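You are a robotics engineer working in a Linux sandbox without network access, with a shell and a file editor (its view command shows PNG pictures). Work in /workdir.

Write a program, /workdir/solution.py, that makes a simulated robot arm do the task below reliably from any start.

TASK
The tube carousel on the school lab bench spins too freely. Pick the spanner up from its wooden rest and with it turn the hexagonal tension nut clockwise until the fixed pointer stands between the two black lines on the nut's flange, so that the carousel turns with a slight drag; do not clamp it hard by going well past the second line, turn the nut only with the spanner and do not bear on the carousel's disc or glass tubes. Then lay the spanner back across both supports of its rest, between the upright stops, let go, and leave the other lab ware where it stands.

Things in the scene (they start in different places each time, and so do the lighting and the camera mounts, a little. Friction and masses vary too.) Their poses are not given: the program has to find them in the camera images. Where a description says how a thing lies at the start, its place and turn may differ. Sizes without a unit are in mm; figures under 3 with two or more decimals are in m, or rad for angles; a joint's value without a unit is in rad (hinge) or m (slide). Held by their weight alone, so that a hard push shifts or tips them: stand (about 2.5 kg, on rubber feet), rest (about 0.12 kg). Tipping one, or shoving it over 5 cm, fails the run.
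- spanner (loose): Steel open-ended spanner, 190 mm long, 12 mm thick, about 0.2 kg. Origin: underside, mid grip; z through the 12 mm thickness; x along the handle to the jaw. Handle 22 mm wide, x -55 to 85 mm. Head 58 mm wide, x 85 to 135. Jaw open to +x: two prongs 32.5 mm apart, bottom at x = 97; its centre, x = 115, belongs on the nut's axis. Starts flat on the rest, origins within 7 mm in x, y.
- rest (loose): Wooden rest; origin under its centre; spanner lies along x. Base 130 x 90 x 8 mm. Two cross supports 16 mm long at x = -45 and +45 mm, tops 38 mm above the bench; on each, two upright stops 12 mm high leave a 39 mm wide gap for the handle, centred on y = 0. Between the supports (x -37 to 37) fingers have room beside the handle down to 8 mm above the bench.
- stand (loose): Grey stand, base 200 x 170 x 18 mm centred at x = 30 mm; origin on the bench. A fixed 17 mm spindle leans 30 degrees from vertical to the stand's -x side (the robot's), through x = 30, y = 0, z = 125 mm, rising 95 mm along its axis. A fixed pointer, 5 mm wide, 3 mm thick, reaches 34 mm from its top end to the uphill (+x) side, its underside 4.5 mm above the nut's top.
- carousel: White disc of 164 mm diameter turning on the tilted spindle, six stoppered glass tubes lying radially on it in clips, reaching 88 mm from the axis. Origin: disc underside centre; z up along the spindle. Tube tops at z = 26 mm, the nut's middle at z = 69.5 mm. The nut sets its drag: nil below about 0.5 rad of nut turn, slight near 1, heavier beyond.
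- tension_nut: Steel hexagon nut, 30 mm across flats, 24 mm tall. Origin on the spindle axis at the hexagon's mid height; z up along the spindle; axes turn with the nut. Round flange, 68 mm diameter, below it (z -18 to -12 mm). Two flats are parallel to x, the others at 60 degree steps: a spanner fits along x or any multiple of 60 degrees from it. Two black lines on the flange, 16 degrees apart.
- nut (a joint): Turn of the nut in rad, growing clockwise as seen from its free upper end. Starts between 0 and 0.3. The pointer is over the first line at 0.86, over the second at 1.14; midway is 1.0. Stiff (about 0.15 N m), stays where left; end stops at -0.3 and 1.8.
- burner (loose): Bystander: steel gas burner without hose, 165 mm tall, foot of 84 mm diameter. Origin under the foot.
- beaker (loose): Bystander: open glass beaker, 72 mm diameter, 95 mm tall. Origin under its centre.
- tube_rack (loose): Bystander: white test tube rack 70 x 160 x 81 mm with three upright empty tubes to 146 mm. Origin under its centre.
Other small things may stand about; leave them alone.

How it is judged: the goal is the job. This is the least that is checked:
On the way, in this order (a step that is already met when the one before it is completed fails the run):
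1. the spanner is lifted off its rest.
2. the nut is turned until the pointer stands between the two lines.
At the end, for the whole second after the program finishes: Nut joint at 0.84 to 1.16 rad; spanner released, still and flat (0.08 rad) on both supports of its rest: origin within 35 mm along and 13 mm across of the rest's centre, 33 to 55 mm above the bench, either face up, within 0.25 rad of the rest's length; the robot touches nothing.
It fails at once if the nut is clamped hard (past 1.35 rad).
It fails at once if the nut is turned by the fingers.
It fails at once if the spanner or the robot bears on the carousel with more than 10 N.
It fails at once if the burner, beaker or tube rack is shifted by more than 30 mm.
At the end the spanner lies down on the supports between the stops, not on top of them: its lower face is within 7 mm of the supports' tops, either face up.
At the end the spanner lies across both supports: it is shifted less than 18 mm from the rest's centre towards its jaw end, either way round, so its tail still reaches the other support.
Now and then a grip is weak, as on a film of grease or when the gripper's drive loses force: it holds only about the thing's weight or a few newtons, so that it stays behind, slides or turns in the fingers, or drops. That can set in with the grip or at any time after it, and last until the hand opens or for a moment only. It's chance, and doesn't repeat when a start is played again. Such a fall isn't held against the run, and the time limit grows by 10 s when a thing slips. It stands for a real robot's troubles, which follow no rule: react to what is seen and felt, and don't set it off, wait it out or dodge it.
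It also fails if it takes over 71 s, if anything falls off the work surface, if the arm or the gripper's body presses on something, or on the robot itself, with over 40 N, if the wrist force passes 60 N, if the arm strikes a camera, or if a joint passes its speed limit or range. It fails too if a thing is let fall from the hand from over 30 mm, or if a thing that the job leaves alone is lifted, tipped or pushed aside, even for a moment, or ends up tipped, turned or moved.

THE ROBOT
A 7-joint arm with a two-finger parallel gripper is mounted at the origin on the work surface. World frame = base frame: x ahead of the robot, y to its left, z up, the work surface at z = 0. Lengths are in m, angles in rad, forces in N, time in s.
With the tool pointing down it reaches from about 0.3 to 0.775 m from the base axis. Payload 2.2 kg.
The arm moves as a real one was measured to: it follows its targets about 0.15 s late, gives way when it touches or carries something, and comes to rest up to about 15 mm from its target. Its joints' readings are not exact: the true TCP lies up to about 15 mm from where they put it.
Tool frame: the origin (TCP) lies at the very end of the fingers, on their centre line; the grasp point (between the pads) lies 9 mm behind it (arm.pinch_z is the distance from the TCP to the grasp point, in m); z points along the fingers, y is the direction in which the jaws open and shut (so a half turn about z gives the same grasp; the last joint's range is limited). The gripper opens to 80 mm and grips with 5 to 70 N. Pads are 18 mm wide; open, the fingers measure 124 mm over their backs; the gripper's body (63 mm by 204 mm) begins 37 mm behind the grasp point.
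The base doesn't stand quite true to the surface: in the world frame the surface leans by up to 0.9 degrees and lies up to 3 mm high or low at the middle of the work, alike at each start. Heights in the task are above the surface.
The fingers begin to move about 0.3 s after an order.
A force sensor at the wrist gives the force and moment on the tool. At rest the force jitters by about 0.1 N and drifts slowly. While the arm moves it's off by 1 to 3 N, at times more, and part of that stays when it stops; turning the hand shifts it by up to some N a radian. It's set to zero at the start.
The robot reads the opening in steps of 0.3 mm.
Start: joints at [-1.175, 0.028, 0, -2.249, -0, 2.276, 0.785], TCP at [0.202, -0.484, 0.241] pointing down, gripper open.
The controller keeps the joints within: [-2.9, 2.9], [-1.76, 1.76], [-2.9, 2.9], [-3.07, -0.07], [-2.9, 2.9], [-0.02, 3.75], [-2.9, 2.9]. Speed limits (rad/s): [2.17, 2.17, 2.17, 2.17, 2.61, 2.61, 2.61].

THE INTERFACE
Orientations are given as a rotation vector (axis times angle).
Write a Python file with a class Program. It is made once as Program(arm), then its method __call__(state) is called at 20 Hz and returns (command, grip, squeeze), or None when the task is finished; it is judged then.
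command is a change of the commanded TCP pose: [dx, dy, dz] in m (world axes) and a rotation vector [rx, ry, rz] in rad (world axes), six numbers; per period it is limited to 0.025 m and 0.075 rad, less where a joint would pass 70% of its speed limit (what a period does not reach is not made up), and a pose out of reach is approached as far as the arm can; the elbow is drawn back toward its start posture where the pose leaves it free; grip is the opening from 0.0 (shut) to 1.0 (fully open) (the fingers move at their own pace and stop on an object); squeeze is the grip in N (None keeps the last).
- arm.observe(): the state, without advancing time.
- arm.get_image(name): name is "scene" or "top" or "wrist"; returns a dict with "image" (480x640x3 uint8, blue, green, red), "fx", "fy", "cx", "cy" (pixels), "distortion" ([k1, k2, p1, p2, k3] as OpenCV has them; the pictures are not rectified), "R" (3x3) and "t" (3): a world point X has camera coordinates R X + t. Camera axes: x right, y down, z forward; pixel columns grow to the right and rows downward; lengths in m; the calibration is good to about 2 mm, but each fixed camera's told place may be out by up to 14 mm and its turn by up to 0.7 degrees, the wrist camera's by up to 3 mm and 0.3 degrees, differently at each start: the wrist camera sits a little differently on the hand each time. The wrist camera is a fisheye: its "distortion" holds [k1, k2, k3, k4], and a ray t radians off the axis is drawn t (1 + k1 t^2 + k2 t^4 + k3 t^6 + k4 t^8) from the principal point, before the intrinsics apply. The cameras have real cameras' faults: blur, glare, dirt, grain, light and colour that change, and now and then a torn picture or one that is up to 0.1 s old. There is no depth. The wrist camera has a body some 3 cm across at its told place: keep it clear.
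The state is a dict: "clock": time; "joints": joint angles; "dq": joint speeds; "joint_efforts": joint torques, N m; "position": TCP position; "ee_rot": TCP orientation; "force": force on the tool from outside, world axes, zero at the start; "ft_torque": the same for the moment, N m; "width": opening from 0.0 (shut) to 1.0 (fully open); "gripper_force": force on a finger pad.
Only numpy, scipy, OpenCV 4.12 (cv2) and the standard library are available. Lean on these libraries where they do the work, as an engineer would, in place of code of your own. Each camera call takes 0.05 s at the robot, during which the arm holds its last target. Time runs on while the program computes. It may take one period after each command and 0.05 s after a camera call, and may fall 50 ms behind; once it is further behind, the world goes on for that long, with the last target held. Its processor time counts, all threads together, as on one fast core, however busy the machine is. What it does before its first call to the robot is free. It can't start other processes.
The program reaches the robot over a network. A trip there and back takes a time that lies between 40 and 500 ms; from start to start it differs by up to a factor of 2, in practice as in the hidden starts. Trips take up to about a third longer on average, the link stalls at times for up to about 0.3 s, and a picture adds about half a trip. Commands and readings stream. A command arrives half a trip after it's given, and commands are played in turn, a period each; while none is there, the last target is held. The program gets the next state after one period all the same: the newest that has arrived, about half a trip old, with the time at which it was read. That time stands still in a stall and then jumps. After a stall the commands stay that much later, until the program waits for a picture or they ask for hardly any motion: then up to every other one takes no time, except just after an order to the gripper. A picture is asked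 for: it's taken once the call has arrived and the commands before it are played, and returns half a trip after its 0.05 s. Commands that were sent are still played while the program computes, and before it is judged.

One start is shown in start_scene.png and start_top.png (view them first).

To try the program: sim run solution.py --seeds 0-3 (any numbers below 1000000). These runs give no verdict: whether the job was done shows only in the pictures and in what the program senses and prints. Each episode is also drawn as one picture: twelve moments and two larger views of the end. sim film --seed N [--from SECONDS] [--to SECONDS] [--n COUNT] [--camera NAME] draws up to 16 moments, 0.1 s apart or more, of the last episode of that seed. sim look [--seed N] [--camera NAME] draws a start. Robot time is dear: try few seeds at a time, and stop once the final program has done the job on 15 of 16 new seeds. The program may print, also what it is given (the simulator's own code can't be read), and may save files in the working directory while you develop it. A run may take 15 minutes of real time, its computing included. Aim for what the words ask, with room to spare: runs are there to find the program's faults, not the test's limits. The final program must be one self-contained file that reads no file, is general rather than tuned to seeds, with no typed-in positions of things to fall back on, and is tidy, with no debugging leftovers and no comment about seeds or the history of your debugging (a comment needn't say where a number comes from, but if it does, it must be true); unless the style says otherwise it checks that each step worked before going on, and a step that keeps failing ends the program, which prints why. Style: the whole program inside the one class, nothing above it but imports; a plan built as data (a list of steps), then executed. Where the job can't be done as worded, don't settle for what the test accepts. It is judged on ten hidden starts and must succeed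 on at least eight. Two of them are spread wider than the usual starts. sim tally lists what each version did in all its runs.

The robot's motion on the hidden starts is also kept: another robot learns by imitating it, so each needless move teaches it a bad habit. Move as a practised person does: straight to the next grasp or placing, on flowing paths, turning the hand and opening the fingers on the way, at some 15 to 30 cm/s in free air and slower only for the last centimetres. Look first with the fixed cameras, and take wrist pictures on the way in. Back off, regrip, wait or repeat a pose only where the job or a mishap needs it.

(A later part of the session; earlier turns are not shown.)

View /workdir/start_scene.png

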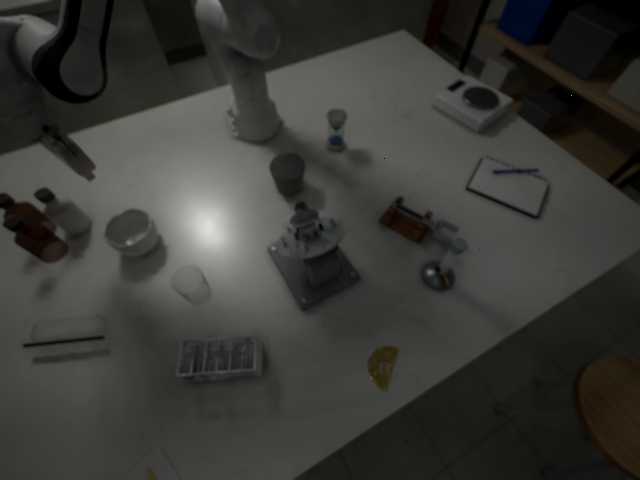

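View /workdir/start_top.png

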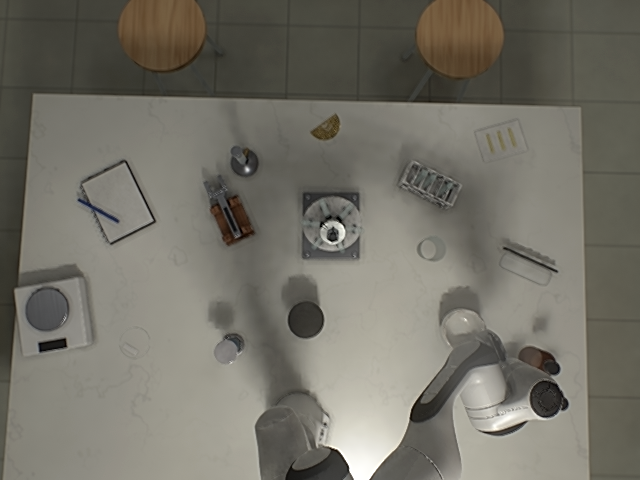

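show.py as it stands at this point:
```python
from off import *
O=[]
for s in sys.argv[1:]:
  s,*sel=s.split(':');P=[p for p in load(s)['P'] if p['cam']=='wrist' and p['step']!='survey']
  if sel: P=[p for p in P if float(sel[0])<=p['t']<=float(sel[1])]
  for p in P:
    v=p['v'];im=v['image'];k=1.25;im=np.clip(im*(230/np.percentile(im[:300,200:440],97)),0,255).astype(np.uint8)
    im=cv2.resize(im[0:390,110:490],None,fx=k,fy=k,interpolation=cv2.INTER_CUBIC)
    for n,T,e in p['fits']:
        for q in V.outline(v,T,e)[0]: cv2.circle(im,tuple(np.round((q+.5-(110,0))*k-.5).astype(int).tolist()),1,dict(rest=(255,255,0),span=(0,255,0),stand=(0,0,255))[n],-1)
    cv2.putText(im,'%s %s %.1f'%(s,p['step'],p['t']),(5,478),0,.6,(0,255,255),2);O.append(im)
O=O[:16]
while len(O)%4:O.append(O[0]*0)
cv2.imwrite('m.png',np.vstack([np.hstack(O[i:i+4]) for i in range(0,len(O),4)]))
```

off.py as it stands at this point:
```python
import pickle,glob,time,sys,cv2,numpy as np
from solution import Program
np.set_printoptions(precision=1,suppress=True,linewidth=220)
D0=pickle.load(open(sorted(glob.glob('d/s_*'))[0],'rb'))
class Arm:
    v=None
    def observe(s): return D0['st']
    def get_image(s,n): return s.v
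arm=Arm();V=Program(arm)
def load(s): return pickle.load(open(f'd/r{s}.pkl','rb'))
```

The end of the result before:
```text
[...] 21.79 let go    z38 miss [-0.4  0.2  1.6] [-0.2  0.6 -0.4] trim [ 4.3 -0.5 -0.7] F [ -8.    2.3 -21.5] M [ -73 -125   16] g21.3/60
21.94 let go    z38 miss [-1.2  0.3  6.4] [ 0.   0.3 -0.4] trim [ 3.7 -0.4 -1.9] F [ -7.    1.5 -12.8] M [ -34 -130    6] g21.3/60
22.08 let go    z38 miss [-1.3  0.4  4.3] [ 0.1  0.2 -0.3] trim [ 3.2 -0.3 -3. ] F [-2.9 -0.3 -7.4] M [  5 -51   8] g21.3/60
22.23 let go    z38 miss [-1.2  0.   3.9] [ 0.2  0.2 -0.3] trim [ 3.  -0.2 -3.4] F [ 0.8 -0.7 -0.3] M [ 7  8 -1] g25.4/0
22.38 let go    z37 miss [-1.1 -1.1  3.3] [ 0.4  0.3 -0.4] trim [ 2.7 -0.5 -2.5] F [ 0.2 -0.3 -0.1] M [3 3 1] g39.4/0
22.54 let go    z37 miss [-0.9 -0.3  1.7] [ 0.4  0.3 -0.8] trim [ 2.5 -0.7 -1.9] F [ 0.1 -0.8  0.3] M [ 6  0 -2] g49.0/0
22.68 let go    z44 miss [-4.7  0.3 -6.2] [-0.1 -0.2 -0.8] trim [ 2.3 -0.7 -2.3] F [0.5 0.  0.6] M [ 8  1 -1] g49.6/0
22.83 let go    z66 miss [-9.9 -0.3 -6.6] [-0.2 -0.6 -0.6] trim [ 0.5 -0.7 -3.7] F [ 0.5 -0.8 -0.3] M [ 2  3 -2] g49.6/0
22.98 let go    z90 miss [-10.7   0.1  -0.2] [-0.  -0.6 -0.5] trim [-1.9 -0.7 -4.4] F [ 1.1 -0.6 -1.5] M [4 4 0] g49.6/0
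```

```bash
cd /workdir; grep -h -E "span|rest|== (lift|let|lay)" d/r[1-4].txt; python3 show.py 1:20:30 2:20:23.5 3:5:14 4:9:14.2
```

View /workdir/m.png

```text
 3.83    rest [ 11.8 -25.7   6.2] [-0.  -0.1 -1.3] q0.76
 3.83    span [ 1.3 -3.6  0.6] [-0.  -0.2  0.3] q0.69
 4.65    rest [-1.   1.7 -1.4] [-0.  -0.  -0.1] q0.69
 4.65    span [-0.4  1.8  0.5] [-0.1 -0.2  0.1] q0.67
 6.04 == lift
 6.54    span [0.1 1.4 2.3] [ 0.5 -0.1 -0.4] q0.66
 9.50    span [-2.5  0.2  0.5] [-0.5  0.1 -0.1] q0.68
10.82    span [-2.6  0.4  0.5] [-0.2 -0.  -0.2] q0.57
12.18    span [ 2.3  0.3 -0.6] [-0.1 -0.2  0. ] q0.61
12.82    span [-2.3 -0.1  0.7] [-0.1  0.1 -0.1] q0.59
14.22    span [ 1.8  0.9 -2.9] [ 0.2 -0.1  0.1] q0.63
16.37    span [-0.8 -0.6  1.3] [-0.1 -0.1 -0. ] q0.60
18.28    span [ 1.8 -0.   0.2] [ 0.2 -0.2 -0.2] q0.67
18.28 == carry to rest
20.88    span [-0.1  0.2 -0.3] [ 0.2  0.1 -0. ] q0.68
20.88    rest [-12.3  -2.4  -9.8] [-0.   0.   0.3] q0.70
20.88 == lay down
21.79 == let go
23.24    rest [12.2  2.4  9.8] [ 0.  -0.  -0.3] q0.74
23.24    span [ 1.  -0.5 -2.2] [ 0.1 -0.1  0.1] q0.65
 4.34    rest [ -8.2 -14.7   7.6] [-0.1 -0.1 -1.5] q0.65
 4.34    span [-2.6  1.6 -0.4] [ 0.  -0.2 -1.6] q0.61
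 5.12    rest [2.  1.4 1.1] [-0.  -0.1  0.7] q0.60
 5.12    span [-1.   1.6  1.4] [ 0.1 -0.4  0.4] q0.60
 6.47 == lift
 6.98    span [-0.8  0.1 -0.2] [ 0.3 -0.8  0.1] q0.56
10.62    span [ 0.1 -0.1  0.1] [ 0.  -0.2  0.1] q0.66
11.73    span [ 0.1 -0.1  0. ] [ 0.3 -0.7  0.2] q0.59
13.29    span [-0.1  0.1 -0.6] [-0.2  0.4 -0.1] q0.75
15.62    span [-0.2  0.1 -0. ] [-0.4  0.4 -0.1] q0.63
17.77    span [-0.1 -0.2  0.6] [ 0.1 -0.2 -0. ] q0.60
17.77 == carry to rest
21.12    span [-0.1  0.  -0.2] [ 0.2  0.  -0.1] q0.56
21.12    rest [0.2 1.9 2.1] [-0.   0.  -1.2] q0.66
21.12 == lay down
21.82 == let go
23.30    rest [-2.7 -1.7 -0.2] [0.  0.  0.3] q0.70
23.30    span [ -4.3   3.4 -12.1] [0.  0.1 0.6] q0.28
23.30 !! the spanner does not lie squarely on its rest
23.96    rest [0.  0.8 1.6] [ 0. -0. -0.] q0.72
23.96    span [-10.    1.4  -2.1] [-0.   0.1  0.2] q0.27
23.96 !! the spanner is not under the hand
24.58    rest [-0.3  0.2 -1.1] [ 0.1 -0.  -0.2] q0.71
24.58    span [-8.4  2.2 -0.4] [-0.   0.1 -0.1] q0.26
24.58 !! the spanner is not under the hand
25.23    rest [-0.6 -0.7 -0.8] [ 0.  -0.1  1. ] q0.70
25.23    span [ -6.4   5.2 -15.1] [-0.   0.1  0.1] q0.26
25.23 !! the spanner is not under the hand
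25.81    rest [0.5 0.5 0.8] [-0.  -0.  -0.9] q0.73
25.81    span [ -7.5   5.5 -16.8] [-0.   0.1  0.1] q0.29
25.81 !! the spanner is not under the hand
 4.04    rest [2.1 7.6 4.2] [-0.  -0.1 -0.8] q0.81
 4.04    span [ 3.7 -3.1  1.2] [ 0.1 -0.3 -0.1] q0.73
 4.80    rest [-1.7  0.9  0.7] [-0.1 -0.1  0.5] q0.68
 4.80    span [-0.9  0.9  0.4] [-0.  -0.2  0. ] q0.64
 6.15 == lift
 6.66    span [-0.4 -0.9  3.4] [ 0.   0.4 -0.7] q0.49
10.33    span [-1.   0.2  0.4] [ 0.3 -0.1 -0.1] q0.68
11.74    span [0.  0.2 0.5] [ 0.2 -0.5 -0.2] q0.62
13.16    span [ 0.2  1.3 -5. ] [ 0.1 -0.5  0.3] q0.69
13.83    span [ 0.1 -0.1  0.2] [-0.  -0.1 -0.2] q0.68
15.68    span [ 0.   0.  -0.4] [-0.  -0.3  0.1] q0.67
16.33    span [ 1.2 -0.4  1.2] [-0.2  0.4 -0. ] q0.66
17.74    span [ 1.1 -0.3  0.9] [-0.2  0.4  0.3] q0.71
18.51    span [-1.   0.1 -0.6] [-0.1 -0.3 -0.4] q0.68
20.07    span [-0.   0.2 -0.4] [-0.  -0.4 -0. ] q0.71
 4.53    rest [12.2 -5.8  5.7] [-0.  -0.1 -1. ] q0.79
 4.53    span [5.3 0.8 1.7] [ 0.  -0.2 -0.3] q0.71
 5.28    rest [-1.9  1.3  0.2] [ 0.1 -0.1  0. ] q0.66
 5.28    span [-1.3  1.4 -0.2] [ 0.  -0.4  0.2] q0.70
 6.58 == lift
 7.08    span [-0.5  0.7 -0.4] [ 0.1 -0.6 -0. ] q0.58
10.52    span [0.2 0.1 0.3] [ 0.1 -0.1  0. ] q0.71
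11.60    span [ 0.5  0.2 -2.7] [-0.  -0.2  0.2] q0.65
13.28    span [ 0.2  0.2 -0.9] [-0.   0.3  0. ] q0.65
14.07    span [-0.2  0.5 -1.7] [-0.   0.9 -0.2] q0.64
16.11    span [ 0.2 -0.1  0.6] [-0.1  0.4  0. ] q0.66
18.06    span [-0.   0.1  0. ] [ 0.   0.  -0.2] q0.66
18.40    span [0.1 0.1 0.1] [ 0.1  0.4 -0.1] q0.60
20.35    span [-0.3  0.2 -0.3] [0.1 0.2 0. ] q0.56
20.35 == carry to rest
23.64    span [ 0.7 -0.3  1.4] [ 0.1  1.2 -0. ] q0.64
23.64    rest [-0.   0.5  2.3] [-0.  -0.1 -0.1] q0.79
23.64 == lay down
25.09 == let go
26.64    rest [ 0.   0.1 -1.3] [ 0.  -0.1  0.3] q0.76
26.64    span [ 0.8 -2.   2. ] [ 0.  -0.4  0.5] q0.70
```

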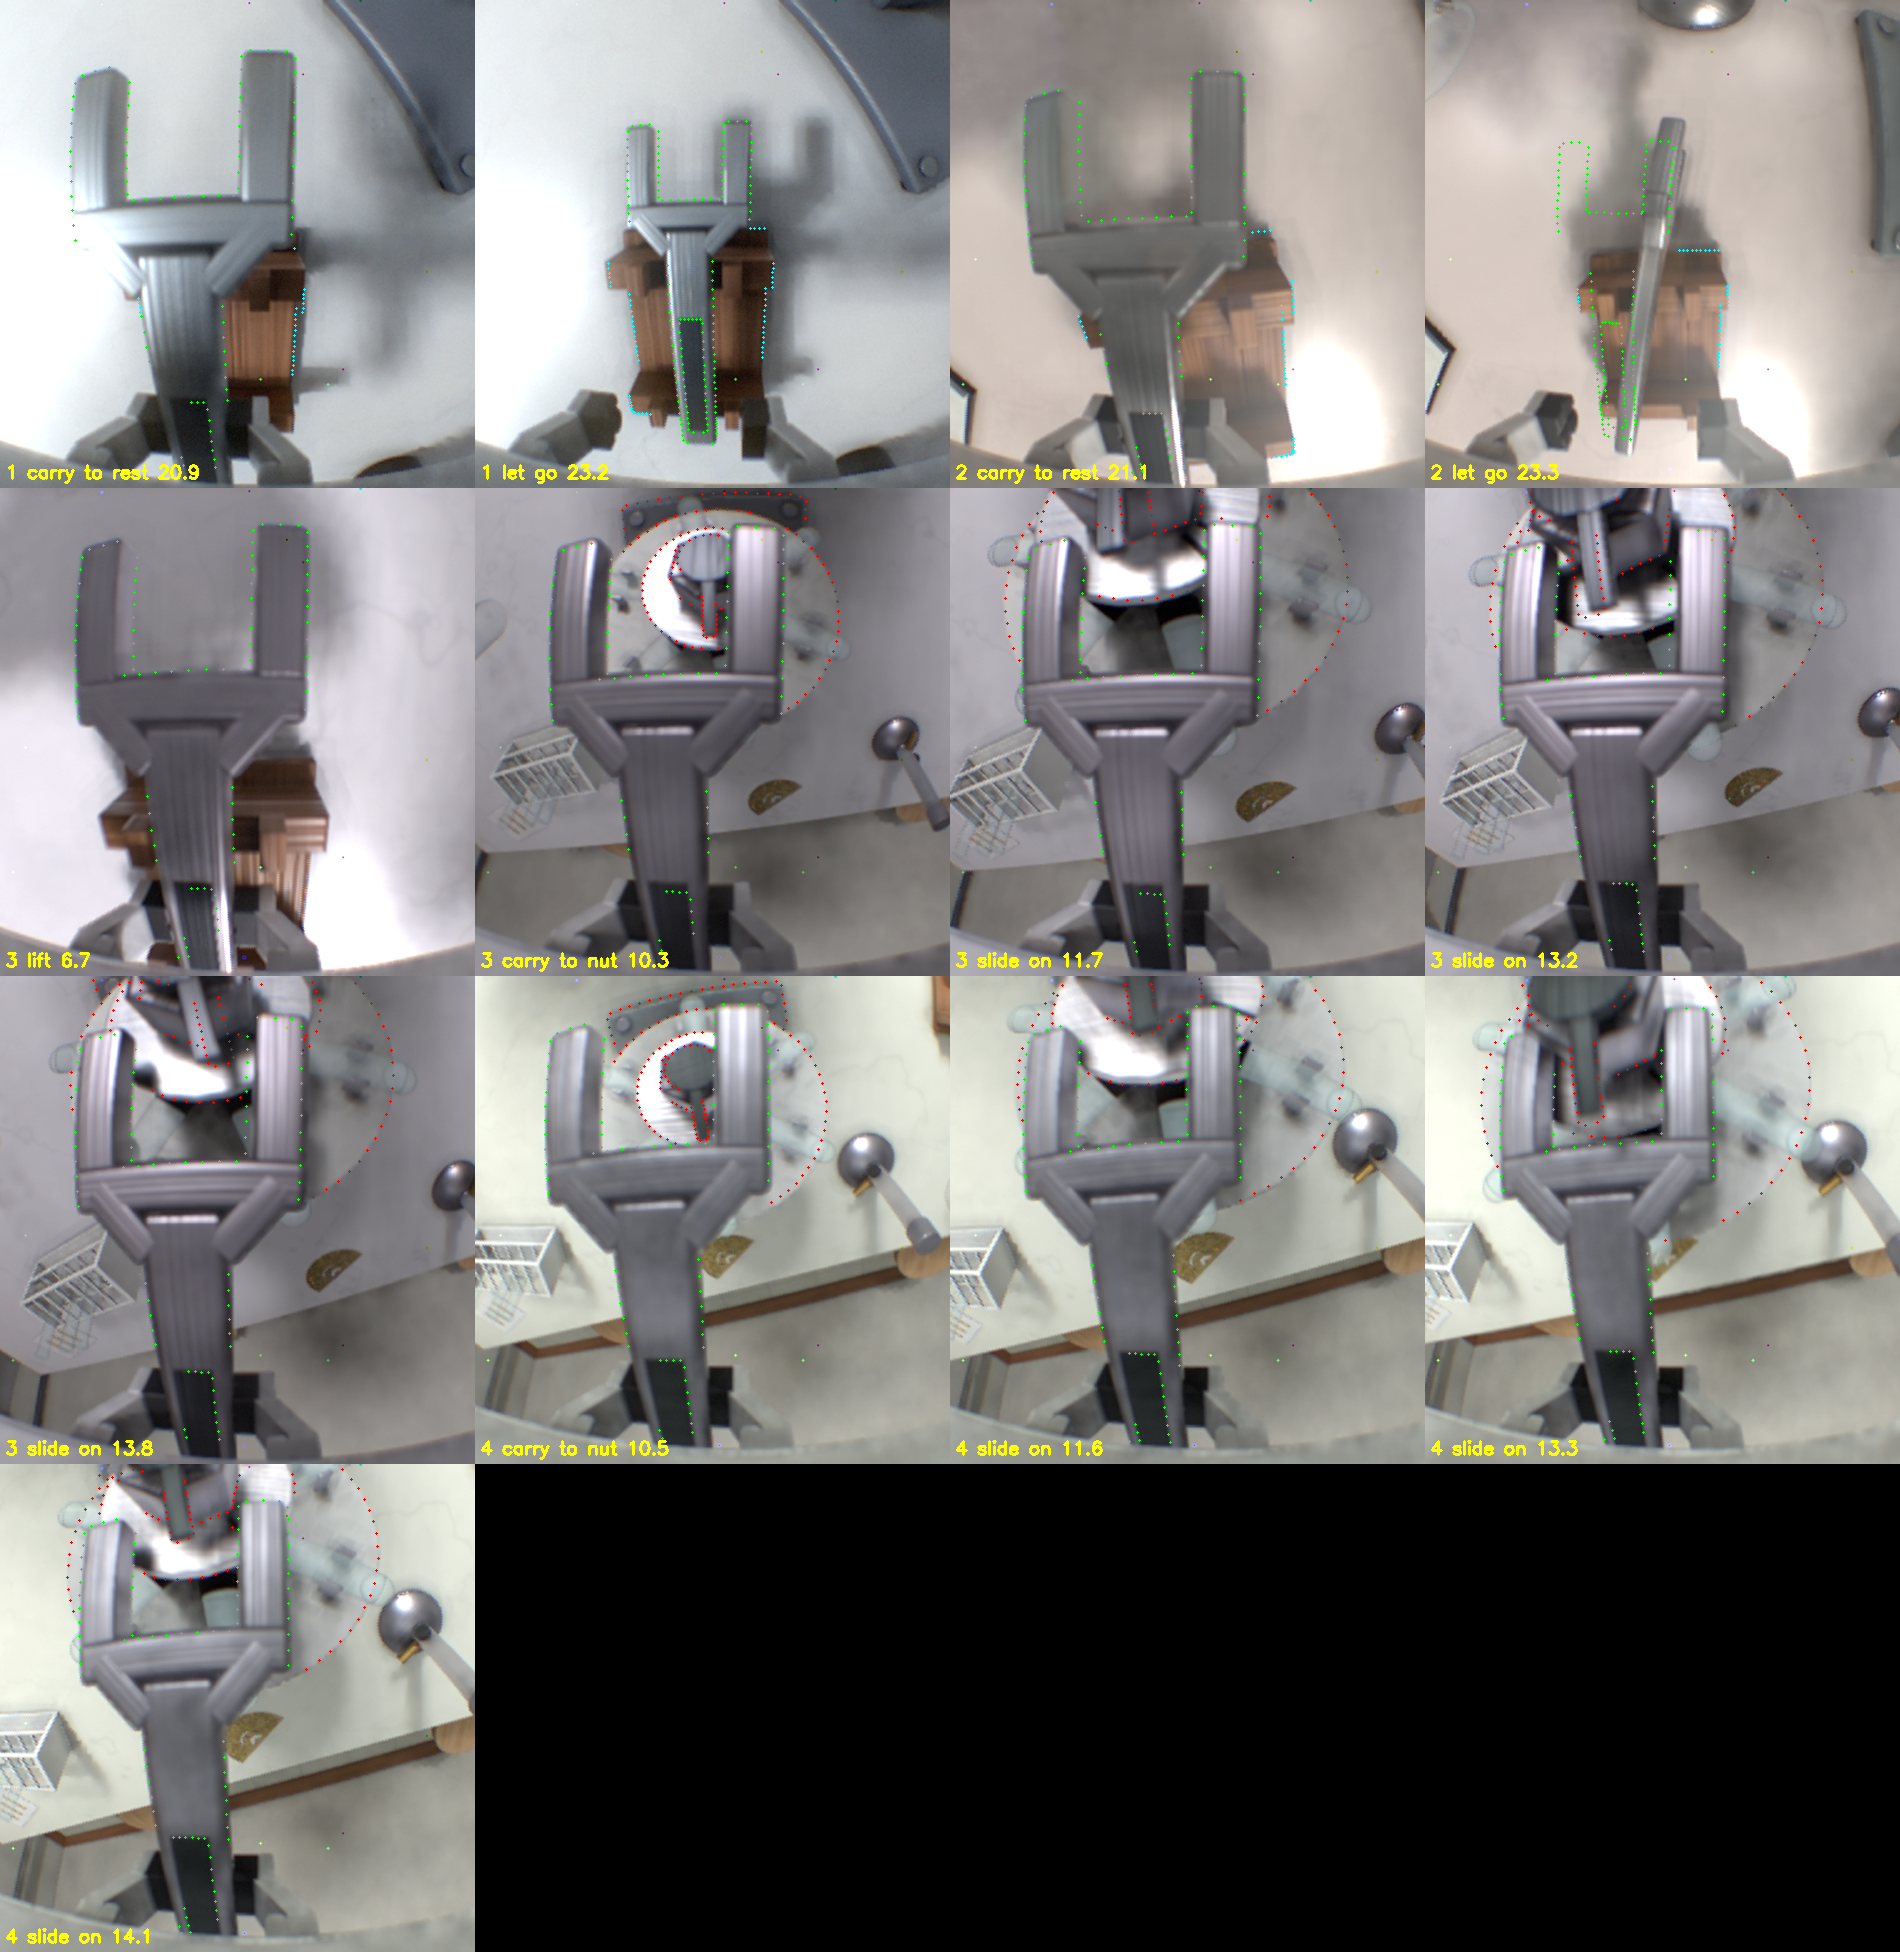

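```bash
cd /workdir; cat > tq.py <<'E'
from off import *
np.set_printoptions(precision=2)
s,a,b,n=sys.argv[1],float(sys.argv[2]),float(sys.argv[3]),int(sys.argv[4])
L=load(s)['L']
for l0,l in list(zip(L,L[1:]))[::n]:
    st=l['st'];d=V.between(l0['sent'],l['sent'])
    if a<=st['clock']<=b: print('%.2f'%st['clock'],l['step'][:5],(l['miss'][:3]*1000).round(),np.degrees(l['miss'][3:]).round(1),(l['trim'][:3]*1000).round(),np.degrees(l['trim'][3:]).round(1),st['joints'],st['dq'].round(1),'%.3f %.3f'%(np.linalg.norm(d[:3]),np.linalg.norm(d[3:])))
E
python3 tq.py 2 7.5 12 3;python3 tq.py 2 18 22 3; grep flats d/r[34].txt
```

```text
7.59 carry [-2. -3. -2.] [-0.9  0.9  0.7] [-4.  0.  4.] [0.6 0.2 0.3] [ 0.24  0.36  0.15 -2.02 -0.11  2.38  1.43] [-0.  -0.6 -0.   0.1 -0.  -0.8 -0.8] 0.010 0.061
7.74 carry [ 1. -2. -7.] [-1.6  1.   2.7] [-4.  0.  4.] [0.5 0.2 0.4] [ 0.23  0.28  0.15 -2.   -0.13  2.27  1.29] [-0.1 -0.4 -0.1  0.2 -0.2 -0.6 -1.1] 0.009 0.062
7.89 carry [ 1.  1. -8.] [-1.9  0.9  3.6] [-4.  0.  4.] [0.4 0.3 0.6] [ 0.21  0.25  0.14 -1.97 -0.17  2.2   1.12] [-0.1 -0.2 -0.1  0.1 -0.3 -0.3 -1.1] 0.008 0.063
8.04 carry [ 0.  1. -5.] [-1.9  0.8  3.4] [-4.  0.  4.] [0.2 0.4 0.9] [ 0.2   0.23  0.13 -1.95 -0.21  2.16  0.95] [-0.1 -0.1 -0.1  0.1 -0.3 -0.2 -1.1] 0.007 0.062
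8.20 carry [-1. -1. -5.] [-1.8  0.7  3.1] [-4.  0.  4.] [0.1 0.4 1.2] [ 0.2   0.21  0.12 -1.94 -0.26  2.14  0.76] [-0.  -0.1 -0.1  0.1 -0.3 -0.1 -1.2] 0.007 0.062
8.34 carry [-2. -1. -5.] [-1.8  0.6  2.9] [-4.  0.  4.] [-0.   0.5  1.4] [ 0.19  0.2   0.11 -1.94 -0.3   2.13  0.6 ] [-0.1 -0.1 -0.1  0.  -0.3  0.  -1.2] 0.007 0.062
8.49 carry [-2. -1. -5.] [-1.3  0.   2.5] [-4.  0.  4.] [-0.1  0.5  1.5] [ 0.18  0.18  0.1  -1.94 -0.35  2.13  0.42] [-0.1 -0.1 -0.1  0.  -0.3  0.  -1.2] 0.006 0.061
8.65 carry [-3. -1. -6.] [-1.  -0.6  2.9] [-4.  0.  4.] [-0.2  0.4  1.6] [ 0.17  0.16  0.08 -1.94 -0.39  2.15  0.23] [-0.1 -0.1 -0.1 -0.1 -0.3  0.3 -1.2] 0.007 0.061
8.79 carry [-4. -1. -5.] [-1.4 -0.3  3.1] [-4.  0.  4.] [-0.2  0.4  1.8] [ 0.15  0.15  0.07 -1.96 -0.42  2.2   0.06] [-0.1 -0.1 -0.1 -0.2 -0.2  0.4 -1.2] 0.006 0.061
8.94 carry [-3.  0. -4.] [-1.3 -0.3  2.4] [-4.  0.  4.] [-0.3  0.4  1.9] [ 0.13  0.13  0.05 -2.   -0.45  2.27 -0.13] [-0.1 -0.1 -0.1 -0.2 -0.2  0.4 -1.3] 0.006 0.060
9.09 carry [-3. -1. -5.] [-1.4 -0.2  2.5] [-4.  0.  4.] [-0.3  0.4  2. ] [ 0.11  0.11  0.03 -2.02 -0.47  2.34 -0.32] [-0.1 -0.1 -0.1 -0.2 -0.1  0.5 -1.3] 0.006 0.056
9.25 carry [-2. -1. -5.] [-1.4 -0.3  2.3] [-4.  0.  4.] [-0.4  0.4  2.1] [ 0.08  0.1   0.01 -2.05 -0.48  2.42 -0.54] [-0.2 -0.1 -0.1 -0.2  0.   0.5 -1.4] 0.005 0.051
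9.39 carry [-1. -0. -4.] [-1.2 -0.3  2.2] [-4.  0.  4.] [-0.4  0.4  2.2] [ 0.06  0.1   0.   -2.07 -0.48  2.49 -0.73] [-0.2 -0.  -0.1 -0.1 -0.   0.5 -1.3] 0.005 0.046
9.54 carry [ 1.  2. -3.] [-0.3 -0.3  1.2] [-4.  0.  4.] [-0.4  0.4  2.2] [ 0.03  0.09 -0.01 -2.09 -0.48  2.56 -0.93] [-0.2  0.  -0.1 -0.1  0.1  0.4 -1.3] 0.005 0.043
9.62 carry [ 2.  2. -3.] [-0.2 -0.3  1. ] [-4.  0.  4.] [-0.4  0.4  2.2] [ 0.02  0.09 -0.01 -2.1  -0.46  2.59 -1.03] [-0.2  0.  -0.  -0.1  0.3  0.4 -1.4] 0.005 0.042
9.85 carry [ 6. -2. -7.] [-1.1 -0.7  2.2] [-4.  0.  3.] [-0.5  0.4  2.2] [-0.02  0.09 -0.02 -2.11 -0.36  2.66 -1.34] [-0.1 -0.  -0.  -0.   0.2  0.1 -0.7] 0.004 0.039
10.00 carry [  7. -12.  -9.] [-1.7 -0.8  4.4] [-3. -2.  2.] [-0.7  0.3  2.9] [-0.03  0.1  -0.02 -2.12 -0.32  2.69 -1.47] [-0.1  0.1 -0.  -0.   0.4  0.2 -1.2] 0.005 0.033
10.15 carry [  8. -10.  -8.] [-1.6 -0.9  3.8] [-1. -5. -0.] [-1.   0.1  3.5] [-0.06  0.11 -0.02 -2.12 -0.24  2.72 -1.66] [-0.2  0.1  0.  -0.   0.5  0.3 -1.4] 0.004 0.020
10.29 carry [ 9. -4. -6.] [-1.2 -1.   2.6] [ 1. -6. -2.] [-1.2 -0.   4. ] [-0.09  0.13 -0.   -2.12 -0.17  2.76 -1.85] [-0.3  0.1  0.1 -0.   0.5  0.2 -1.3] 0.002 0.003
10.81 line  [ 9. 13.  5.] [ 0.9 -0.8 -3.8] [ 5. -2. -1.] [-1.1 -0.2  3.4] [-0.16  0.19  0.04 -2.12 -0.05  2.83 -2.17] [-0. -0.  0.  0.  0.  0. -0.] 0.006 0.004
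10.97 line  [ 9. 12.  2.] [ 1.  -0.5 -3.9] [8. 2. 0.] [-0.9 -0.3  2.6] [-0.16  0.19  0.04 -2.11 -0.05  2.83 -2.17] [ 0.   0.1  0.   0.1  0.  -0.  -0. ] 0.006 0.003
11.12 line  [ 5.  9. -2.] [ 0.9 -0.  -4.1] [9. 4. 0.] [-0.8 -0.4  2.1] [-0.15  0.22  0.04 -2.07 -0.05  2.83 -2.17] [ 0.1  0.3 -0.   0.3 -0.1 -0.   0.1] 0.005 0.002
11.27 line  [ 1.  2. -1.] [ 0.7 -0.2 -3.9] [9. 4. 0.] [-0.7 -0.4  1.6] [-0.14  0.28  0.03 -2.02 -0.07  2.83 -2.14] [ 0.1  0.4 -0.1  0.3 -0.1 -0.   0.2] 0.004 0.002
11.40 line  [-1. -0.  2.] [ 0.7 -0.6 -3.4] [9. 4. 0.] [-0.6 -0.5  1.1] [-0.12  0.33  0.02 -1.98 -0.08  2.83 -2.12] [ 0.1  0.3 -0.1  0.2 -0.1  0.1  0.1] 0.001 0.003
11.56 slide [-6. -0.  7.] [ 0.7 -0.5 -2.3] [9. 4. 0.] [-0.5 -0.6  0.6] [-0.11  0.37  0.01 -1.95 -0.09  2.85 -2.11] [ 0.1  0.2 -0.1  0.1 -0.   0.1  0.1] 0.004 0.013
11.88 slide [-6.  0.  3.] [ 0.5 -0.6 -2. ] [8. 4. 1.] [-0.4 -0.6  0.5] [-0.09  0.38 -0.01 -1.94 -0.1   2.85 -2.09] [ 0. -0. -0.  0. -0. -0.  0.] 0.001 0.001
18.12 carry [ 8. -3. -6.] [-0.1  0.5 -0.3] [-7.  2.  4.] [ 0.  -0.2 -0.3] [-0.17  0.03 -0.04 -2.33 -0.04  2.92 -1.32] [ 0.  -0.1  0.   0.  -0.5 -0.2  0.9] 0.005 0.030
18.27 carry [ 9. -3. -5.] [ 0.   0.5 -1.2] [-5.  1.  3.] [ 0.  -0.2 -0.3] [-0.17  0.01 -0.03 -2.33 -0.12  2.88 -1.18] [ 0.  -0.1  0.1  0.  -0.6 -0.3  1.1] 0.005 0.033
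18.43 carry [ 9. -4. -3.] [-0.1  0.4 -1.6] [-3.  0.  2.] [-0.  -0.2 -0.4] [-0.16 -0.01 -0.01 -2.32 -0.2   2.84 -1.01] [ 0.  -0.1  0.1  0.  -0.5 -0.3  1.1] 0.006 0.038
18.57 carry [ 8. -3. -1.] [-0.   0.4 -2.1] [-2. -0.  2.] [-0.  -0.2 -0.6] [-0.16 -0.02  0.01 -2.31 -0.27  2.8  -0.84] [ 0.1 -0.   0.2  0.1 -0.4 -0.4  1.2] 0.006 0.043
18.72 carry [ 6. -4. -0.] [-0.1  0.3 -2.4] [-2. -0.  2.] [-0.  -0.2 -0.8] [-0.15 -0.02  0.04 -2.29 -0.33  2.74 -0.66] [ 0.1 -0.   0.2  0.2 -0.3 -0.5  1.2] 0.007 0.047
18.88 carry [ 4. -4. -1.] [-0.   0.2 -2.5] [-2. -0.  2.] [-0.  -0.1 -0.9] [-0.13 -0.02  0.07 -2.26 -0.37  2.66 -0.46] [ 0.1  0.   0.2  0.2 -0.2 -0.5  1.3] 0.008 0.053
18.97 carry [ 3. -4. -2.] [ 0.   0.1 -2.5] [-2. -0.  2.] [-0.  -0.1 -1. ] [-0.12 -0.02  0.08 -2.25 -0.39  2.61 -0.35] [ 0.2  0.   0.2  0.2 -0.1 -0.6  1.3] 0.009 0.054
19.17 carry [ 6. -5. -4.] [ 0.2  0.2 -2.8] [-2. -0.  2.] [-0.  -0.1 -1.1] [-0.08 -0.02  0.12 -2.22 -0.4   2.5  -0.1 ] [ 0.2 -0.   0.1  0.1 -0.  -0.5  1.1] 0.010 0.058
19.32 carry [12.  8. -6.] [ 1.9  0.8 -7.7] [-1.  0.  1.] [ 0.2 -0.  -2. ] [-0.07 -0.02  0.13 -2.21 -0.4   2.46 -0.  ] [ 0.   0.   0.   0.1  0.  -0.2  0.6] 0.010 0.064
19.48 carry [13. 17. -7.] [ 2.9  1.1 -9.7] [2. 4. 0.] [ 0.7  0.1 -3.6] [-0.05 -0.01  0.14 -2.18 -0.4   2.4   0.15] [ 0.2  0.2  0.2  0.2  0.  -0.4  1.2] 0.012 0.072
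19.62 carry [12. 10. -8.] [  3.6   1.3 -10.3] [ 4.  6. -1.] [ 1.3  0.4 -5.5] [-0.01  0.02  0.16 -2.15 -0.4   2.33  0.34] [ 0.3  0.2  0.1  0.3  0.1 -0.5  1.3] 0.012 0.072
19.77 carry [  8.   9. -12.] [ 3.5  1.4 -9.8] [ 5.  7. -3.] [ 1.9  0.6 -7.3] [ 0.03  0.06  0.17 -2.1  -0.36  2.26  0.54] [ 0.3  0.3  0.   0.3  0.3 -0.4  1.3] 0.013 0.072
19.92 carry [  2.   9. -16.] [ 2.6  1.5 -8.5] [ 6.  9. -5.] [ 2.4  0.8 -8.7] [ 0.07  0.11  0.18 -2.06 -0.31  2.22  0.73] [ 0.3  0.4  0.   0.3  0.4 -0.2  1.3] 0.015 0.069
20.07 carry [ -4.  10. -21.] [ 1.8  1.3 -7. ] [ 6. 10. -9.] [ 2.7  1.1 -9.9] [ 0.11  0.16  0.18 -2.01 -0.24  2.2   0.94] [ 0.2  0.4 -0.   0.2  0.4 -0.1  1.4] 0.016 0.048
20.23 carry [ -5.  11. -26.] [ 1.2  0.6 -4.9] [  4.  13. -15.] [  2.9   1.2 -10.7] [ 0.14  0.22  0.18 -1.99 -0.17  2.19  1.14] [ 0.2  0.4 -0.   0.1  0.4  0.   1.3] 0.013 0.026
20.38 carry [ -3.   9. -29.] [ 0.4 -0.7 -1.5] [  3.  16. -22.] [  3.    1.2 -10.9] [ 0.18  0.29  0.18 -1.98 -0.11  2.22  1.34] [ 0.2  0.5 -0.   0.   0.4  0.5  1.1] 0.012 0.010
20.52 carry [ -1.   3. -17.] [-1.1 -0.9  3.1] [  3.  17. -27.] [  2.9   1.1 -10.7] [ 0.21  0.36  0.18 -1.98 -0.06  2.3   1.47] [ 0.2  0.5 -0.1 -0.   0.2  0.6  0.8] 0.007 0.001
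20.67 carry [ 3.  1. -0.] [-2.  -1.3  6.7] [  3.  17. -28.] [ 2.6  0.9 -9.8] [ 0.23  0.43  0.16 -1.99 -0.04  2.39  1.56] [ 0.1  0.5 -0.1 -0.   0.1  0.5  0.4] 0.004 0.008
20.82 lay d [ 8. -1. 46.] [-2.5 -1.1  9.7] [  4.  17. -25.] [ 2.1  0.7 -8.1] [ 0.25  0.5   0.15 -1.99 -0.02  2.46  1.61] [ 0.1  0.4 -0.1 -0.   0.   0.4  0.2] 0.002 0.009
21.26 lay d [ 7. -3. 29.] [-2.4 -0.9  9.4] [  6.  16. -15.] [ 1.6  0.5 -6.1] [ 0.28  0.56  0.12 -1.98 -0.02  2.53  1.62] [ 0. -0. -0.  0. -0.  0.  0.] 0.001 0.010
21.42 lay d [ 5. -3. 24.] [-2.4 -0.7  9.2] [ 9. 15. -5.] [ 1.1  0.3 -4. ] [ 0.29  0.56  0.12 -1.98 -0.02  2.53  1.62] [ 0.  0. -0.  0. -0. -0. -0.] 0.002 0.010
21.56 lay d [ 2. -5. 13.] [-2.  -0.3  8. ] [ 9. 14.  0.] [ 0.7  0.2 -2.3] [ 0.29  0.57  0.11 -1.97 -0.03  2.53  1.62] [ 0.1  0.1 -0.1  0.1 -0.1  0.  -0.1] 0.003 0.008
21.71 lay d [-3. -7.  3.] [-1.6  0.1  6.2] [ 9. 12.  2.] [ 0.3  0.2 -0.9] [ 0.3   0.58  0.1  -1.96 -0.04  2.53  1.6 ] [ 0.   0.1 -0.1  0.1 -0.1  0.  -0.1] 0.001 0.006
21.87 let g [ -7. -15.  -4.] [-1.1  0.1  4.4] [ 8. 11.  2.] [ 0.2  0.2 -0.4] [ 0.31  0.6   0.1  -1.95 -0.05  2.53  1.58] [ 0.   0.  -0.   0.  -0.1  0.  -0.1] 0.001 0.001
d/r3.txt: 5.40    flats 0 22.78 clutter 1.00
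d/r3.txt: 5.45    flats 1 14.31 clutter 1.00
d/r3.txt: 5.50    flats 2 5.76 clutter 0.00
d/r3.txt: 5.54    flats 3 4.07 clutter 0.00
d/r4.txt: 5.88    flats 0 26.01 clutter 0.18
d/r4.txt: 5.93    flats 1 7.73 clutter 0.19
d/r4.txt: 5.98    flats 2 5.26 clutter 0.00
d/r4.txt: 6.03    flats 3 3.69 clutter 0.00
```

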